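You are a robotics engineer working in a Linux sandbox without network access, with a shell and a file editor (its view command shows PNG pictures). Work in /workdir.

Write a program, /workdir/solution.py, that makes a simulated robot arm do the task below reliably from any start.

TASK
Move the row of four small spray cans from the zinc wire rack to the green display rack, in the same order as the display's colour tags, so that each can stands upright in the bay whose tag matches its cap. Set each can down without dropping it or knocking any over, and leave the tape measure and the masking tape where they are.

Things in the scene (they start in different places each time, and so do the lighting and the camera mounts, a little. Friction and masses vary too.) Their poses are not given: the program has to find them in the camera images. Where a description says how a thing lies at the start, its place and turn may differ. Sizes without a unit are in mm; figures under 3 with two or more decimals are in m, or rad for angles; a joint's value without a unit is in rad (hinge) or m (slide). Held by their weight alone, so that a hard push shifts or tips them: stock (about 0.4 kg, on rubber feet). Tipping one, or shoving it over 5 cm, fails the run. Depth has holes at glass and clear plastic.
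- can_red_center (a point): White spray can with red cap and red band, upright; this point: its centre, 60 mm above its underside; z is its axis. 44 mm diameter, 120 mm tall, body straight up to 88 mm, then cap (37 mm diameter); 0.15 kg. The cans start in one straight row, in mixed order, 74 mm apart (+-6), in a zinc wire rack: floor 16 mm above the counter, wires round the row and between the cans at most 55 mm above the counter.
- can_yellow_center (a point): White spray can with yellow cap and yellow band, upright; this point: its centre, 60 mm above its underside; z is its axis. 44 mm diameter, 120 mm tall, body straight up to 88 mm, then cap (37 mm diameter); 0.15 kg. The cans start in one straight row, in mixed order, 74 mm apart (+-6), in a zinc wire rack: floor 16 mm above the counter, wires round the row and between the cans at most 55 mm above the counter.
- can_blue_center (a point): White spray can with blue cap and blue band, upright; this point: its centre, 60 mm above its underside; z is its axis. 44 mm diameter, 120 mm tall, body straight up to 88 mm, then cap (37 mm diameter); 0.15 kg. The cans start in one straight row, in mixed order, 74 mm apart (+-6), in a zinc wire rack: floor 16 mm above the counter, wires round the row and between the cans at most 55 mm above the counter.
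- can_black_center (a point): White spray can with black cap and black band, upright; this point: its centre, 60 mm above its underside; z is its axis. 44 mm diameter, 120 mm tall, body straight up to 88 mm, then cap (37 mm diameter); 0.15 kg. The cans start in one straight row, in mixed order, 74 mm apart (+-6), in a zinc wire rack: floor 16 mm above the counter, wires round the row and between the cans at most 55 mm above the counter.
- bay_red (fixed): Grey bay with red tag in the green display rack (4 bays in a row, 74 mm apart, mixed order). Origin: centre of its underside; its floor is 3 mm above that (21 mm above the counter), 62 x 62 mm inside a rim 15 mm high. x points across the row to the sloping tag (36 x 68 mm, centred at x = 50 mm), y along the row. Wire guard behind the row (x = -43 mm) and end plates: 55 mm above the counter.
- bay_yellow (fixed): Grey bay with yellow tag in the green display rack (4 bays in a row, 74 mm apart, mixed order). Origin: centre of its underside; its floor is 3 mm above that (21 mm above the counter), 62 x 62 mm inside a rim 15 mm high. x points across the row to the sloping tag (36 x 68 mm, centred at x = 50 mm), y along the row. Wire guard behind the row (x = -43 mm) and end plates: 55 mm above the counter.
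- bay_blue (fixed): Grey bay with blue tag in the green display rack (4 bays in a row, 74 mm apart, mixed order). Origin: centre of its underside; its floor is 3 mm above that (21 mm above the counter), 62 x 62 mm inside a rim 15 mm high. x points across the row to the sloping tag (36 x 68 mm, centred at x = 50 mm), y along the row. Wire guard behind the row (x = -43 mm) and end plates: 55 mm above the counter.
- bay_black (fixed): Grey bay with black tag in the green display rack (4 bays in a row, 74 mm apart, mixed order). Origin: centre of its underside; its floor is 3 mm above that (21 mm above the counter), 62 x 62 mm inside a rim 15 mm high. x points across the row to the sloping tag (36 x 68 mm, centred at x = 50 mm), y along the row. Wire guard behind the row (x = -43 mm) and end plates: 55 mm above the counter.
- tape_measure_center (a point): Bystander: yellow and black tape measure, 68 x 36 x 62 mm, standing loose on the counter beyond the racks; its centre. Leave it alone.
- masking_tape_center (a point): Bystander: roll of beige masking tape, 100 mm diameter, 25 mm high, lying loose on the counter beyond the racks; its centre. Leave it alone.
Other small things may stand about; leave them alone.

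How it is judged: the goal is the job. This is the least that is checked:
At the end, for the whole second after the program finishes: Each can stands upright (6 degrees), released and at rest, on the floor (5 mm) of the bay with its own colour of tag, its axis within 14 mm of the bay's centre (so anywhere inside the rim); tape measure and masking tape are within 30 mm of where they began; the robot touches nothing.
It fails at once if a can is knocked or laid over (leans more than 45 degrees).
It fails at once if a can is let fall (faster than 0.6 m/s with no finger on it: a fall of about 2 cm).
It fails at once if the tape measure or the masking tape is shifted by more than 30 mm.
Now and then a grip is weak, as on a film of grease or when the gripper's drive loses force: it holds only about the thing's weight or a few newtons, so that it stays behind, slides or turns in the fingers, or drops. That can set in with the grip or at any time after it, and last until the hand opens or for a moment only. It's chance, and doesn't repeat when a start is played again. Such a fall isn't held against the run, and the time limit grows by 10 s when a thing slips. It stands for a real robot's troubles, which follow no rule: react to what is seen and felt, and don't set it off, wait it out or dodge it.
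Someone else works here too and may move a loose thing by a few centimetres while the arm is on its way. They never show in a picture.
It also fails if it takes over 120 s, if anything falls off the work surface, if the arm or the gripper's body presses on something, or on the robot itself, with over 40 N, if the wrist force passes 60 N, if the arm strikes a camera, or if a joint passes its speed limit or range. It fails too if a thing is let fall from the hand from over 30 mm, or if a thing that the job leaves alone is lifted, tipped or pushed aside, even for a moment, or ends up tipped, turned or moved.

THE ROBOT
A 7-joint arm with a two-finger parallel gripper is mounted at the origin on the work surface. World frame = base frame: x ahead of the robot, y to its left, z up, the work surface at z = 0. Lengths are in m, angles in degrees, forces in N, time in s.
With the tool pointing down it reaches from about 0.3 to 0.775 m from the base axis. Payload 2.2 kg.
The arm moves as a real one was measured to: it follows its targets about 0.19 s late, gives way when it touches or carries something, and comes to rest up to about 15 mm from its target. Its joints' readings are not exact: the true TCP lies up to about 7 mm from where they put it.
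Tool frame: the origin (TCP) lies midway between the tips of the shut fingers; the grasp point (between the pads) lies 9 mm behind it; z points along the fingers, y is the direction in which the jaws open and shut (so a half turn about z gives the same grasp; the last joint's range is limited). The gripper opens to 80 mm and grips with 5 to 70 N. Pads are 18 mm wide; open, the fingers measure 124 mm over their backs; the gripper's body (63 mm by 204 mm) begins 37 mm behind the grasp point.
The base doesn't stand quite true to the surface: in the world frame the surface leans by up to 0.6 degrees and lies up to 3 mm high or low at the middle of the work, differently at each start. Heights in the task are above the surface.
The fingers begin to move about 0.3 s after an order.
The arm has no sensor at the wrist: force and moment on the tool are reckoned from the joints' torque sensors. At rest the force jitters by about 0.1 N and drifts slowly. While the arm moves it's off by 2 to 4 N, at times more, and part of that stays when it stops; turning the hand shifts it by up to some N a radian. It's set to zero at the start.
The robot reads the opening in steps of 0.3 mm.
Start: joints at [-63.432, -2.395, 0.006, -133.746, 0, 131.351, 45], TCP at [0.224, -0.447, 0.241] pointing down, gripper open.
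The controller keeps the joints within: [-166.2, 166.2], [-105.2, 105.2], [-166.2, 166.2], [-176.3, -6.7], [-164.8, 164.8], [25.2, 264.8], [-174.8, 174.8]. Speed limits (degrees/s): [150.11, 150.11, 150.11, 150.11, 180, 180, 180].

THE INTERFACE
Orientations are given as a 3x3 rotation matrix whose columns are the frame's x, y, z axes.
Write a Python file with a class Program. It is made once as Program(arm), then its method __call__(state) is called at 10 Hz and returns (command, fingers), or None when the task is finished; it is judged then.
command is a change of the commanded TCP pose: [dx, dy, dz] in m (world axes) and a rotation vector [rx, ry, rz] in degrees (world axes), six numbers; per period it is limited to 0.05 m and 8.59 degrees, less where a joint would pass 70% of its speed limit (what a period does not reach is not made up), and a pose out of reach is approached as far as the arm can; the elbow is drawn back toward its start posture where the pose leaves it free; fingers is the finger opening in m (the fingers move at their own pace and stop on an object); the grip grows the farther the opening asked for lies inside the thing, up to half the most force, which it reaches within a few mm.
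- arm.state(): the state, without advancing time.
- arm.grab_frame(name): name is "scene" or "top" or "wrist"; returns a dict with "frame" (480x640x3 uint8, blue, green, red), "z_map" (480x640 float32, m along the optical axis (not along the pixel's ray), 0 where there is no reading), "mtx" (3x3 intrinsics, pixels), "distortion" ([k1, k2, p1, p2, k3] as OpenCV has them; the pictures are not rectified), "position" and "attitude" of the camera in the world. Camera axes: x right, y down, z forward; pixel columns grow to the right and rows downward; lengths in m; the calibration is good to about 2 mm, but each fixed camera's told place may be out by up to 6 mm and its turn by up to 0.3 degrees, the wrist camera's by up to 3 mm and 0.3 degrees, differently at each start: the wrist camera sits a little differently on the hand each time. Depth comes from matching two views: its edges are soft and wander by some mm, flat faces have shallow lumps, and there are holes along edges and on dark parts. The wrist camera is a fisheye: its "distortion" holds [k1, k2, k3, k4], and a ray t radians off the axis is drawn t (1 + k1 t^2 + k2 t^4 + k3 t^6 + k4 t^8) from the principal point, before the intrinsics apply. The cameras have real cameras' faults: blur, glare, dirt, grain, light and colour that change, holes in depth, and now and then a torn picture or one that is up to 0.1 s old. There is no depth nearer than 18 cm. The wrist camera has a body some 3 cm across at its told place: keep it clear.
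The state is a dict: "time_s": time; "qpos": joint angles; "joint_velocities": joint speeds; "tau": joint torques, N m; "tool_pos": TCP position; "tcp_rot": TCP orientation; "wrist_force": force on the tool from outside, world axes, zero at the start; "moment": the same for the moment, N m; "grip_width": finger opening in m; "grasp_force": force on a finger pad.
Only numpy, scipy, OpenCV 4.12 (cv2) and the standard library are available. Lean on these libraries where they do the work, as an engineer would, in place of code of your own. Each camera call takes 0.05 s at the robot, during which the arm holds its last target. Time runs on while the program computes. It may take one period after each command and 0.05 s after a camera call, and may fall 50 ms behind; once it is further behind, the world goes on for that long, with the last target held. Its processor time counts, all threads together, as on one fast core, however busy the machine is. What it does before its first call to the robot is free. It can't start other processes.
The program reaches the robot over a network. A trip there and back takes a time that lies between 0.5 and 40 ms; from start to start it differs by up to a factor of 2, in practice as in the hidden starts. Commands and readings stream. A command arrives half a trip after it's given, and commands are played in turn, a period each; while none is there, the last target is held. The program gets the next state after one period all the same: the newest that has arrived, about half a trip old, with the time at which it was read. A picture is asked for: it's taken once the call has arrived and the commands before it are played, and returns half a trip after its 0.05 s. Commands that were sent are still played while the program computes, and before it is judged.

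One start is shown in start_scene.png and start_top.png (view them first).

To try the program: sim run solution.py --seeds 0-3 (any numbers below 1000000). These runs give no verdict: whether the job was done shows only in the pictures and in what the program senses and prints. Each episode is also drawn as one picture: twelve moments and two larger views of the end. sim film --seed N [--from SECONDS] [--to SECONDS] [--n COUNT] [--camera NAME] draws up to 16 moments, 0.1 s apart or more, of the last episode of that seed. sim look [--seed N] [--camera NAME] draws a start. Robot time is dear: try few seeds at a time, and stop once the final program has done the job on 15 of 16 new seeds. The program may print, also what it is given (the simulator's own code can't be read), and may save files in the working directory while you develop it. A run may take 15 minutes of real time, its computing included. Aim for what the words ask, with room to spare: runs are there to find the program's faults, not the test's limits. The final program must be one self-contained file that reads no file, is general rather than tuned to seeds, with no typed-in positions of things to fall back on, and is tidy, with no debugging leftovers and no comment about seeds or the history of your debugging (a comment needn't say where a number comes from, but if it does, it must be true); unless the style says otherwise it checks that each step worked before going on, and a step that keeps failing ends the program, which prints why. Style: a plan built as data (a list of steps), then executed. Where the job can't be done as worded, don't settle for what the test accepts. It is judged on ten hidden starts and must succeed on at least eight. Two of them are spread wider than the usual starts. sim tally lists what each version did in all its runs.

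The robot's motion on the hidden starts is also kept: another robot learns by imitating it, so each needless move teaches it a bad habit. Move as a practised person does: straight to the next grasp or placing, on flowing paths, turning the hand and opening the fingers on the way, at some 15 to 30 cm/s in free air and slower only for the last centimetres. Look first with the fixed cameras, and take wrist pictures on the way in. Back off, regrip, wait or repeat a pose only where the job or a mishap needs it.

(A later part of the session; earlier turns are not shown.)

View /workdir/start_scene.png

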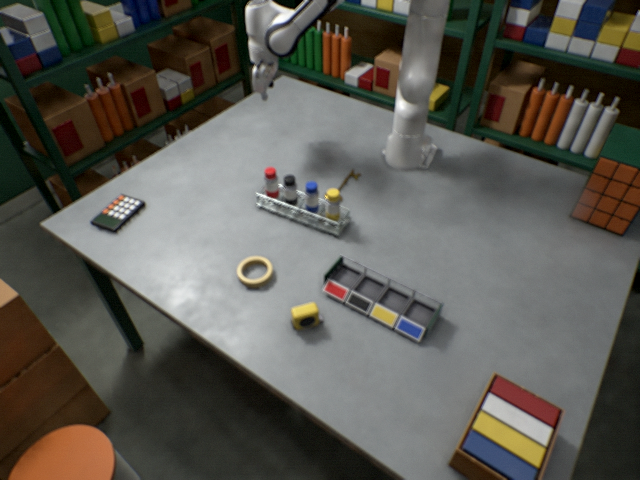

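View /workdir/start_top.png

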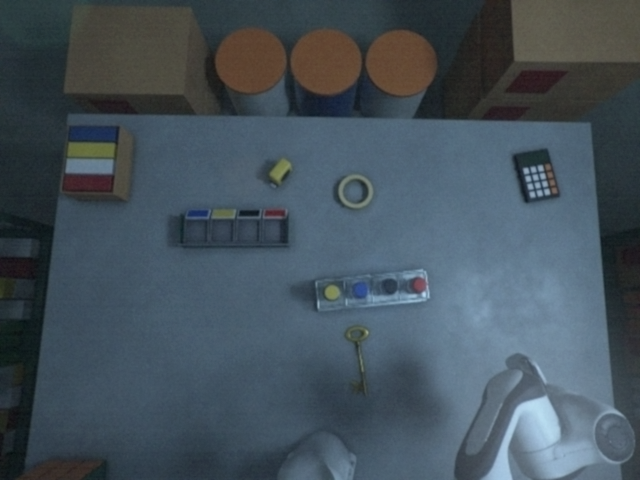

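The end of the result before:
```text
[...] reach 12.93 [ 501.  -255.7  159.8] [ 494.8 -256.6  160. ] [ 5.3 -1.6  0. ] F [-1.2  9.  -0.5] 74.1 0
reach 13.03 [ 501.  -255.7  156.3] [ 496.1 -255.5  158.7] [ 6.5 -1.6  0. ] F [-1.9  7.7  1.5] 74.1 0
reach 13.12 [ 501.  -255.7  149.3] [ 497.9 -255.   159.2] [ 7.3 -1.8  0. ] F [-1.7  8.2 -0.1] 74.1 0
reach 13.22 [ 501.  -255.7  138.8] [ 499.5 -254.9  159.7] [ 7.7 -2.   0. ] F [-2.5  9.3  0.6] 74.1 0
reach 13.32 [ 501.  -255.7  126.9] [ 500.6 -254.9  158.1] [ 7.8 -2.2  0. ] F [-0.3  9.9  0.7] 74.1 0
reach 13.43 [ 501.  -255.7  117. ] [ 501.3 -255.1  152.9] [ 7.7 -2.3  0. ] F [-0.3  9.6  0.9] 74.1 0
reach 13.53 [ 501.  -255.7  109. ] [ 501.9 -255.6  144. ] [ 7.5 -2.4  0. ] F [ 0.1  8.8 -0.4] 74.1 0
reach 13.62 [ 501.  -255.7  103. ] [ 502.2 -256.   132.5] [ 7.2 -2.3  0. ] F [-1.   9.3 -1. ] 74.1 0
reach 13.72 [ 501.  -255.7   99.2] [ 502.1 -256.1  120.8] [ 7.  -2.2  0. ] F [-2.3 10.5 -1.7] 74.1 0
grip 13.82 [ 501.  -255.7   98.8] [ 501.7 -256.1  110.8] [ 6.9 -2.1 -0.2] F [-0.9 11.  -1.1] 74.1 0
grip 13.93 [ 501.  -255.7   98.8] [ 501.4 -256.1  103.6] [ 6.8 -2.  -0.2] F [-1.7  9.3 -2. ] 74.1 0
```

```bash
cd /workdir; python3 an.py log 2 21.8 26.6; python3 an.py log 1 38.6 42;python3 an.py pic 1:reach,black 1:carry,black 1:carry,red 2:reach,black 2:carry,black 2:carry,yellow
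```

View /workdir/pics/w.png

```text
grip 21.89 [524.1 249.9  98.2] [526.1 250.4  96.8] [4.8 3.5 0.8] F [ 0.7 -2.9  0.3] 50.9 0
carry 21.99 [524.1 249.9 102.3] [526.1 250.5  96.8] [4.  2.2 0.7] F [ 0.5 -3.4 -0.6] 43.2 35
carry 22.09 [524.1 249.9 113. ] [526.1 250.5  96.7] [3.3 1.2 0.5] F [ 0.7 -3.7  1. ] 43.2 35
carry 22.19 [524.1 249.9 128.1] [526.2 250.4  96.7] [2.8 0.4 0.4] F [-0.3 -1.7  0.4] 43.2 35
carry 22.29 [524.1 249.9 145. ] [526.5 250.1  97.2] [ 2.4 -0.3  0.3] F [-0.  -1.4 -1.8] 43.2 35
carry 22.39 [524.5 248.1 161.6] [528.3 249.9 101.2] [ 2.  -0.8  0.3] F [ 0.7 -3.6 -3.4] 43.2 35
carry 22.49 [526.6 239.5 175.4] [530.4 249.5 111.1] [ 1.8 -1.2  0.2] F [-0.3 -1.6 -4.2] 43.2 35
carry 22.59 [530.1 224.9 184. ] [531.2 248.4 126.6] [ 1.6 -1.6  0.2] F [-1.2 -2.  -4.2] 43.2 35
carry 22.69 [534.8 205.1 185.8] [532.  245.8 144.8] [ 1.4 -1.8  0.1] F [ 0.6 -0.4 -2.3] 43.2 35
carry 22.79 [540.6 181.2 185.8] [534.  239.3 162. ] [ 1.2 -2.1  0.1] F [-0.1 -0.3 -1. ] 43.2 35
carry 22.89 [547.1 154.1 185.8] [537.4 227.1 174.3] [ 1.1 -2.2  0.1] F [-0.8  0.1 -0.2] 43.2 35
carry 22.99 [554.1 124.7 185.8] [541.9 208.2 179.4] [ 1.  -2.4  0.1] F [-1.9  0.5 -0.6] 43.2 35
carry 23.09 [561.5  93.9 185.8] [547.  182.9 179.2] [ 1.  -2.5  0.1] F [-1.8  0.9 -1.7] 43.2 35
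carry 23.19 [569.   62.9 185.8] [552.9 153.5 177.2] [ 0.9 -2.6  0. ] F [-1.6 -2.9 -2.3] 43.2 35
carry 23.29 [576.3  32.4 185.8] [559.3 122.1 176. ] [ 0.9 -2.6  0. ] F [-1.9 -0.9 -1.4] 43.2 35
carry 23.39 [583.2   3.5 185.8] [565.4  90.  176.1] [ 0.8 -2.7  0. ] F [-1.7 -2.  -4. ] 43.2 35
carry 23.49 [589.5 -22.9 185.8] [569.8  58.  176.5] [ 0.8 -2.7  0. ] F [-1.2 -1.3 -2.9] 43.2 35
carry 23.59 [595.  -45.8 182.3] [573.6  27.2 178. ] [ 0.8 -2.8  0. ] F [-0.5  0.4 -2.6] 43.2 35
carry 23.69 [604.5 -75.6 166.2] [578.1  -1.6 180.1] [ 0.8 -2.8  0. ] F [-1.4 -1.2 -1.5] 43.2 35
        shot 18 [ -0.1  -1.1  77.6 -15.5] 0.38
        shot 18 [608.1 -88.1   1. ] 0.90
carry 23.87 [606.6 -84.4 154.4] [586.  -43.8 180.6] [ 0.8 -2.8  0. ] F [ 1.4 -4.  -1. ] 43.2 35
carry 23.97 [607.9 -80.5 137.5] [589.5 -58.8 177. ] [ 0.8 -2.8  0. ] F [-0.7 -1.3 -3.6] 43.2 35
        shot 19 [  0.1  -0.7  77.3 -16. ] 0.40
        shot 19 [608.6 -82.1   1. ] 0.78
carry 24.15 [607.9 -80.5 131.2] [594.5 -83.5 158.8] [ 0.8 -2.8  0. ] F [ 0.4 -2.9 -3.2] 43.2 35
carry 24.25 [609.7 -81.7 126.4] [596.  -89.3 148.3] [ 3.6 -0.9  0. ] F [-0.7 -4.2 -2.3] 43.2 35
        shot 20 [ -0.   -0.1  77.3 -16.1] 0.36
        shot 20 [608.6 -83.4   1.4] 1.00
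carry 24.43 [609.7 -81.7 126.4] [597.8 -87.1 129.7] [6.2 0.6 0. ] F [ 0.1 -0.5 -1.7] 42.9 35
carry 24.53 [609.7 -81.7 126.4] [598.7 -85.5 124.2] [8.8 1.7 0. ] F [-1.6 -2.4 -1.3] 42.9 35
carry 24.63 [609.7 -81.7 126.4] [601.5 -84.3 122.2] [10.8  2.4  0. ] F [-1.2 -2.7 -1.3] 42.9 35
carry 24.73 [609.7 -81.7 122.9] [605.1 -82.9 122. ] [12.   2.7  0. ] F [-2.6 -3.2 -2.7] 42.9 35
carry 24.83 [609.7 -81.7 115.9] [608.6 -81.4 122.5] [12.2  2.6  0. ] F [-1.1 -2.1 -1.5] 42.9 35
carry 24.93 [609.7 -81.7 109.3] [611.1 -80.3 122.4] [11.9  2.2  0. ] F [-0.7 -2.6 -1.7] 42.9 35
carry 25.03 [609.7 -81.7 104.8] [612.1 -79.7 120.3] [11.3  1.7  0. ] F [-0.5 -1.7 -3.4] 42.9 35
set_down 25.13 [609.7 -81.7 100.9] [611.9 -79.7 115.3] [10.9  1.4  0. ] F [ 0.4 -2.5 -1.4] 42.9 35
set_down 25.23 [609.7 -81.7  98.4] [611.5 -80.1 108.7] [10.7  1.2  0. ] F [-0.5 -1.5 -1.5] 42.9 35
set_down 25.33 [609.7 -81.7  95.9] [611.8 -81.  106.8] [10.3  1.1  0. ] F [-2.3 -1.   2.7] 42.9 35
set_down 25.43 [609.7 -81.7  93.4] [611.8 -81.2 106.7] [10.  1.  0.] F [-4.  -0.8  4.8] 42.9 35
release 25.53 [609.7 -81.7 106.7] [612.  -81.1 106.7] [10.  1.  0.] F [-4.1 -1.8  7. ] 42.9 35
release 25.63 [609.7 -81.7 106.7] [612.2 -81.1 106.6] [10.  1.  0.] F [-4.4 -1.7  7.6] 42.9 35
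release 25.73 [609.7 -81.7 106.7] [612.4 -81.2 106.8] [10.  1.  0.] F [-2.8 -1.5  1.5] 42.9 35
release 25.83 [609.7 -81.7 106.7] [612.5 -81.1 106.8] [10.  1.  0.] F [-2.  -1.8  2.1] 42.9 35
reach 25.93 [609.7 -81.7 110.8] [612.5 -81.  106.7] [7.9 1.4 0. ] F [ 0.1 -2.1  0.3] 46.9 0
reach 26.03 [609.7 -81.7 121.9] [612.5 -80.8 106.6] [6.2 1.7 0. ] F [ 0.7 -1.6  0.8] 56.1 0
reach 26.13 [609.7 -81.7 137.7] [612.5 -80.6 106.6] [4.8 1.9 0. ] F [ 0.9 -2.5  0.4] 66.1 0
reach 26.23 [609.2 -79.9 156.1] [613.1 -80.6 107.3] [3.7 2.1 0. ] F [-0.1 -2.5 -0.4] 72.9 0
reach 26.33 [607.4 -72.4 175.1] [615.  -80.6 112.4] [2.8 2.3 0. ] F [-2.2 -1.1 -0.9] 73.8 0
reach 26.43 [604.2 -59.7 192.5] [616.7 -80.2 123.7] [2.1 2.4 0. ] F [ 0.1 -1.9 -2. ] 74.1 0
reach 26.53 [600.  -42.4 206.3] [617.  -77.9 141. ] [1.5 2.5 0. ] F [-0.6 -4.8 -0.1] 74.1 0
carry 38.67 [540.4 342.7 276.9] [523.4 268.9 272.9] [0.4 3.  0. ] F [-2.   8.9 -1.6] 43.2 35
carry 38.77 [542.8 362.4 273.4] [526.2 293.9 272.9] [0.4 3.  0. ] F [-2.5  8.8 -1.7] 43.2 35
carry 38.88 [544.8 380.  266.4] [528.6 317.6 273. ] [0.4 3.  0. ] F [-2.9  8.1 -0.6] 43.2 35
carry 38.98 [546.6 395.3 255.9] [530.8 339.9 272.6] [0.4 3.  0. ] F [-2.8  7.8 -0.3] 43.2 35
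carry 39.08 [548.1 408.2 241.9] [533.1 359.9 270.2] [0.4 3.  0. ] F [-4.4 10.   0. ] 43.2 35
carry 39.17 [549.4 418.5 224.9] [535.5 377.4 264.3] [0.4 3.  0. ] F [-3.   8.2 -0.1] 43.2 35
carry 39.27 [563.5 418.5 196. ] [537.5 392.2 254.3] [0.4 3.  0. ] F [-2.7  7.6 -0.4] 43.2 35
        shot 25 [-2.5 -3.  78.7 16.2] 0.60
        shot 25 [563.4 417.7   4. ] 1.00
carry 39.46 [566.7 418.5 181. ] [538.7 411.3 228. ] [0.4 3.  0. ] F [-1.6 11.5 -1.1] 43.2 35
carry 39.56 [567.9 419.4 158.5] [541.5 415.7 214.8] [0.4 3.  0. ] F [-3.5 10.7 -0.2] 43.2 35
        shot 26 [-2.4 -2.9 78.3 16.8] 0.57
        shot 26 [563.5 417.7   3.9] 1.00
carry 39.74 [567.9 419.4 148.7] [554.9 414.4 184.6] [0.4 3.  0. ] F [-2.7  8.2 -3.2] 43.2 35
carry 39.84 [568.5 420.1 135.2] [559.1 413.4 170.7] [2.4 4.4 0. ] F [-4.5  8.3 -1.5] 43.2 35
        shot 27 [-2.5 -3.1 78.3 17.8] 0.57
        shot 27 [563.2 418.1   4.2] 1.00
carry 40.02 [568.5 420.1 131.1] [561.1 414.1 147.1] [4.2 5.8 0. ] F [-1.4  8.6 -2.4] 43.2 35
carry 40.12 [568.7 420.5 130.5] [561.  415.5 139.4] [6.  6.9 0. ] F [-4.  10.5 -1.3] 43.2 35
        shot 28 [-2.4 -3.1 78.3 16.5] 0.55
        shot 28 [563.3 418.3   4.3] 1.00
carry 40.30 [568.7 420.5 126.6] [563.4 417.6 129.2] [7.3 7.5 0. ] F [-2.4  8.8 -2.8] 43.2 35
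carry 40.40 [568.7 420.5 119.2] [564.9 418.6 126.3] [8.2 7.9 0. ] F [-3.3 10.  -0.7] 43.2 35
carry 40.50 [568.7 420.5 112.8] [567.2 419.3 125.2] [8.6 8.2 0. ] F [-2.6  9.  -0.9] 43.2 35
carry 40.60 [568.7 420.5 108.4] [569.1 419.6 123.2] [8.5 8.5 0. ] F [-1.8 10.2 -0.1] 43.2 35
set_down 40.70 [568.7 420.5 105. ] [570.3 419.7 118.5] [8.2 8.6 0. ] F [-2.8  8.7 -1.9] 43.2 35
set_down 40.80 [568.7 420.5 102.5] [570.8 419.8 111.9] [7.9 8.7 0. ] F [-1.9 10.2 -1.3] 43.2 35
set_down 40.90 [568.7 420.5 100. ] [570.8 420.1 105.6] [7.6 8.8 0. ] F [-0.3  9.4 -0.3] 43.2 35
set_down 41.00 [568.7 420.5  97.5] [571.5 420.5 104.2] [7.1 8.7 0. ] F [-2.8  7.3  2.9] 43.2 35
set_down 41.10 [568.7 420.5  95. ] [571.6 420.7 104.1] [6.7 8.7 0. ] F [-3.1  7.5  3.3] 43.2 35
release 41.20 [568.7 420.5 104.1] [571.6 421.  104.1] [6.7 8.7 0. ] F [-3.1  6.8  5.7] 43.2 35
release 41.30 [568.7 420.5 104.1] [571.6 421.2 104.1] [6.7 8.7 0. ] F [-4.   7.5  7.8] 43.2 35
release 41.40 [568.7 420.5 104.1] [571.8 421.5 104.3] [6.7 8.7 0. ] F [-4.2  7.8  2.8] 43.2 35
release 41.50 [568.7 420.5 104.1] [571.9 421.5 104.3] [6.7 8.7 0. ] F [-4.2  8.3  3.2] 43.2 35
withdraw 41.60 [568.7 420.5 108.2] [572.  421.8 104.2] [6.7 8.7 0. ] F [-3.3  8.6  0.5] 47.2 0
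withdraw 41.70 [568.7 420.5 119.1] [571.9 422.3 104.1] [6.7 8.7 0. ] F [-4.5  8.5  1. ] 56.3 0
withdraw 41.80 [568.7 420.5 134.5] [571.8 422.6 104.1] [6.7 8.7 0. ] F [-3.5  7.3  2.1] 66.4 0
withdraw 41.90 [568.7 420.5 152.1] [572.7 423.7 105.5] [6.7 8.7 0. ] F [-3.1 10.  -0.7] 72.9 0
withdraw 42.00 [568.7 420.5 169.7] [575.3 425.7 110.9] [6.7 8.7 0. ] F [-2.  10.9 -0.2] 73.8 0
```

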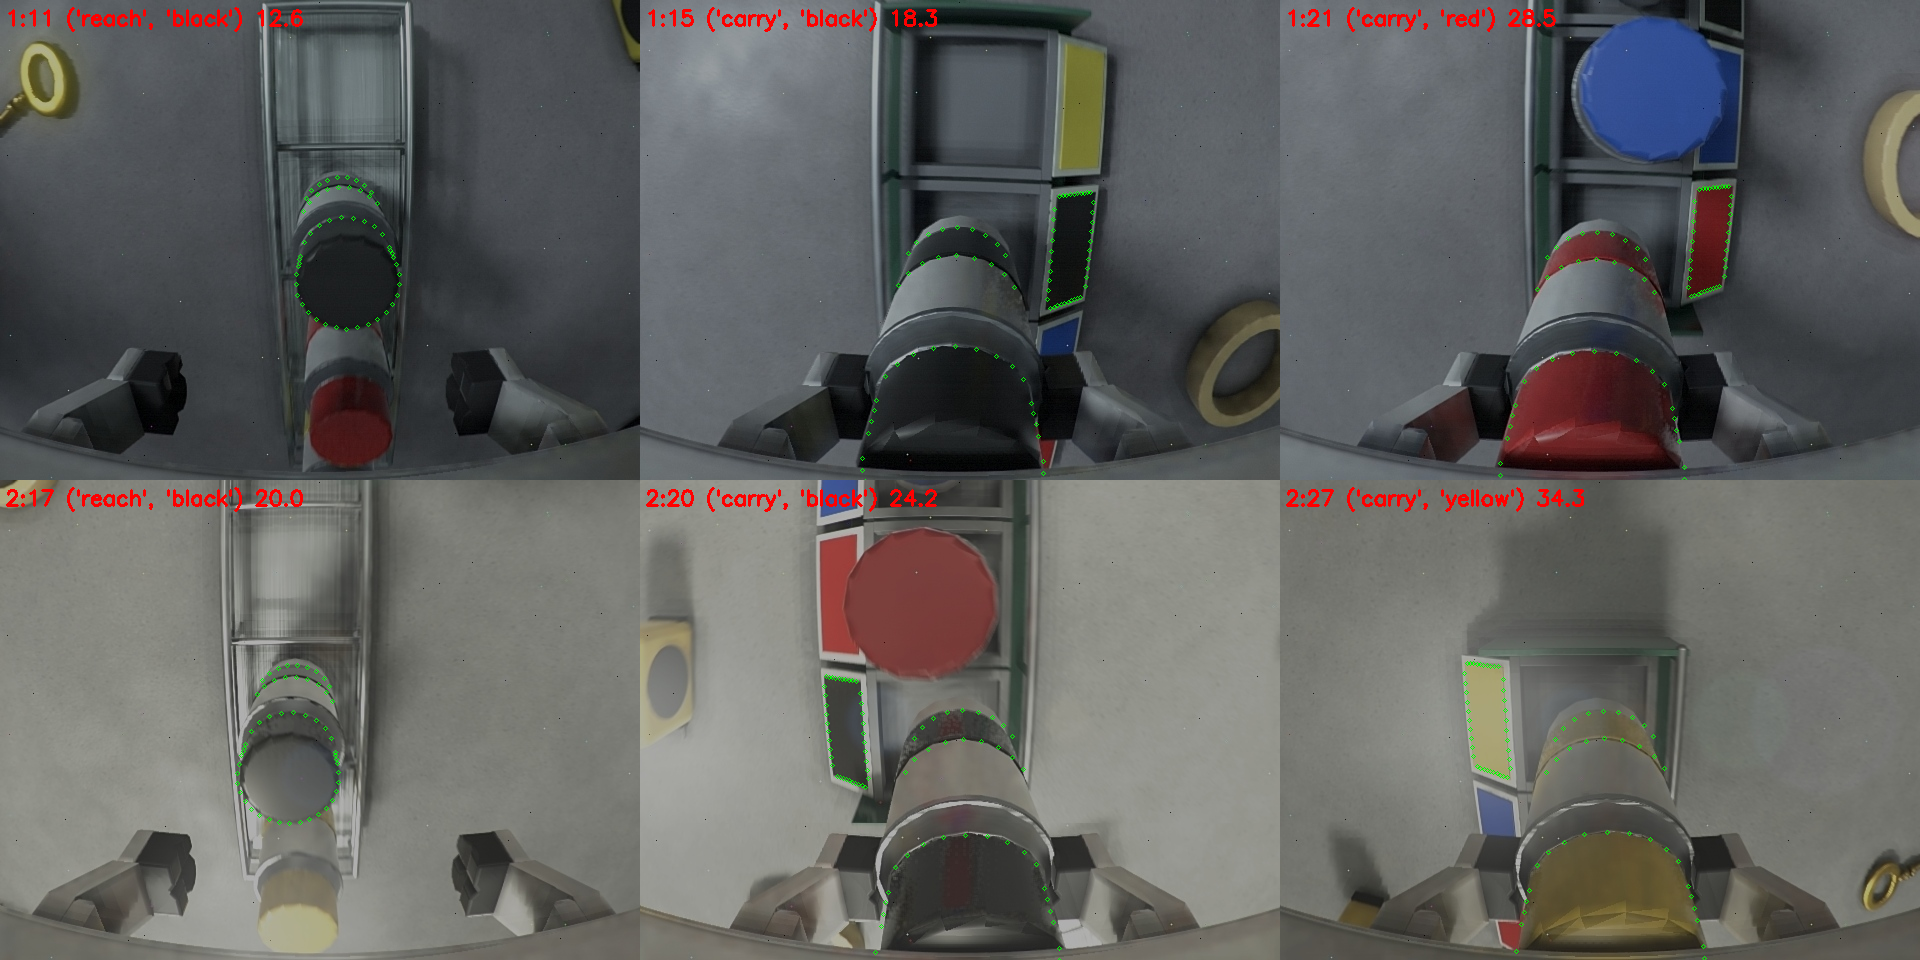

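```bash
cd /workdir; cat > idn.py <<'E'
import pickle,numpy as np
from scipy.spatial.transform import Rotation as Ro
np.set_printoptions(precision=2,suppress=True,linewidth=200)
LINKS=[(0,.333,0),(0,0,-1),(0,.316,1),(.0825,0,1),(-.0825,.384,-1),(0,0,1),(.088,0,1)]
def fk(q,L=.107+.1124):
    R=np.eye(3);p=np.zeros(3);A=[];O=[]
    for (a,d,t),x in zip(LINKS,q):
        p=p+R[:,0]*a;R=R@Ro.from_euler('XZ',[t*np.pi/2,x]).as_matrix();p=p+R[:,2]*d;A.append(R[:,2]);O.append(p)
    p=p+R[:,2]*L;R=R@Ro.from_euler('z',-np.pi/4).as_matrix();A=np.array(A)
    return p,R,np.c_[np.cross(A,p-np.array(O)),A].T
for e in (0,1):
    log,_=pickle.load(open(f'data/e{e}.pkl','rb'))
    for k in(0,300):
        s=log[k][1];p,R,J=fk(np.radians(s['qpos']));print((p-s['tool_pos'])*1e3,Ro.from_matrix(R@s['tcp_rot'].T).as_rotvec(degrees=True),s['qpos'])
    T=np.array([l[1]['time_s'] for l in log]);Q=np.radians([l[1]['qpos'] for l in log]);V=np.radians([l[1]['joint_velocities'] for l in log])
    C=[]
    for l,q in zip(log,Q):
        q=q.copy()
        for _ in range(3):
            p,R,J=fk(q);q+=np.linalg.pinv(J)@np.r_[l[2]-p,Ro.from_matrix(l[3]@R.T).as_rotvec()]
        C.append(q)
    C=np.array(C);Tc=np.r_[T[1:]-.1,T[-1]]
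    D=np.mean([[np.interp(T-a,Tc,c) for c in C.T] for a in(.2,.3,.4)],0).T
    S=np.zeros(7);X=[];Y=[]
    for i in range(1,len(T)):
        S=np.clip(S+(Q[i]-Q[i-1])/.002,-1,1)
        if log[i][0][1] in('open','close','set'): continue
        p,R,J=fk(Q[i]);pd,Rd,_=fk(D[i]);W=np.array([1,1,1,.1,.1,.1])[:,None]
        load=log[i][1]['grasp_force']>5
        X.append(W*np.c_[J*S,J*V[i],np.eye(6)[:,[0,2]]*load,np.eye(6)[:,:3]]);Y.append(W[:,0]*np.r_[pd-p,Ro.from_matrix(Rd@R.T).as_rotvec()])
    X=np.vstack(X);Y=np.hstack(Y);c=np.linalg.lstsq(X,Y,rcond=None)[0]
    print('fric mrad',c[:7]*1e3,'\nlag ms',c[7:14]*1e3,'\nload,bias',c[14:]*1e3,'\nrms',np.sqrt((Y.reshape(-1,6)**2).mean(0))*1e3,(Y-X@c).reshape(-1,6).std(0)*1e3)
E
python3 idn.py
```

```text
[-0.   0.  -0.2] [ 0. -0.  0.] [ -63.43   -2.36    0.01 -133.9    -0.    131.33   45.  ]
[-0.   0.  -0.2] [ 0. -0.  0.] [-21.01  24.94  -8.21 -97.7    4.68 121.55 -80.09]
fric mrad [ 3.03  1.12 -0.21  0.69  9.21  5.63 12.68] 
lag ms [-6.69 56.16 -2.42 57.48 28.16 88.94  8.44] 
load,bias [1.41 4.24 0.41 1.04 1.93] 
rms [4.83 2.72 6.06 1.29 1.51 1.03] [2.83 1.69 3.03 0.95 0.88 0.7 ]
[-0.   0.  -0.2] [ 0. -0.  0.] [ -63.43   -2.36    0.01 -133.9     0.    131.33   45.  ]
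[-0.   0.  -0.2] [ 0. -0.  0.] [ -17.35   -0.27    9.44 -126.62    1.42  124.76  -43.95]
fric mrad [ 1.44  1.7  -0.12  1.01 10.3   6.27 10.09] 
lag ms [  8.43  61.65  -6.22  69.29  50.39 102.01  22.42] 
load,bias [0.27 4.17 0.77 0.93 2.09] 
rms [4.76 3.45 6.34 1.4  1.39 1.06] [2.69 2.15 2.97 0.9  0.9  0.7 ]
```

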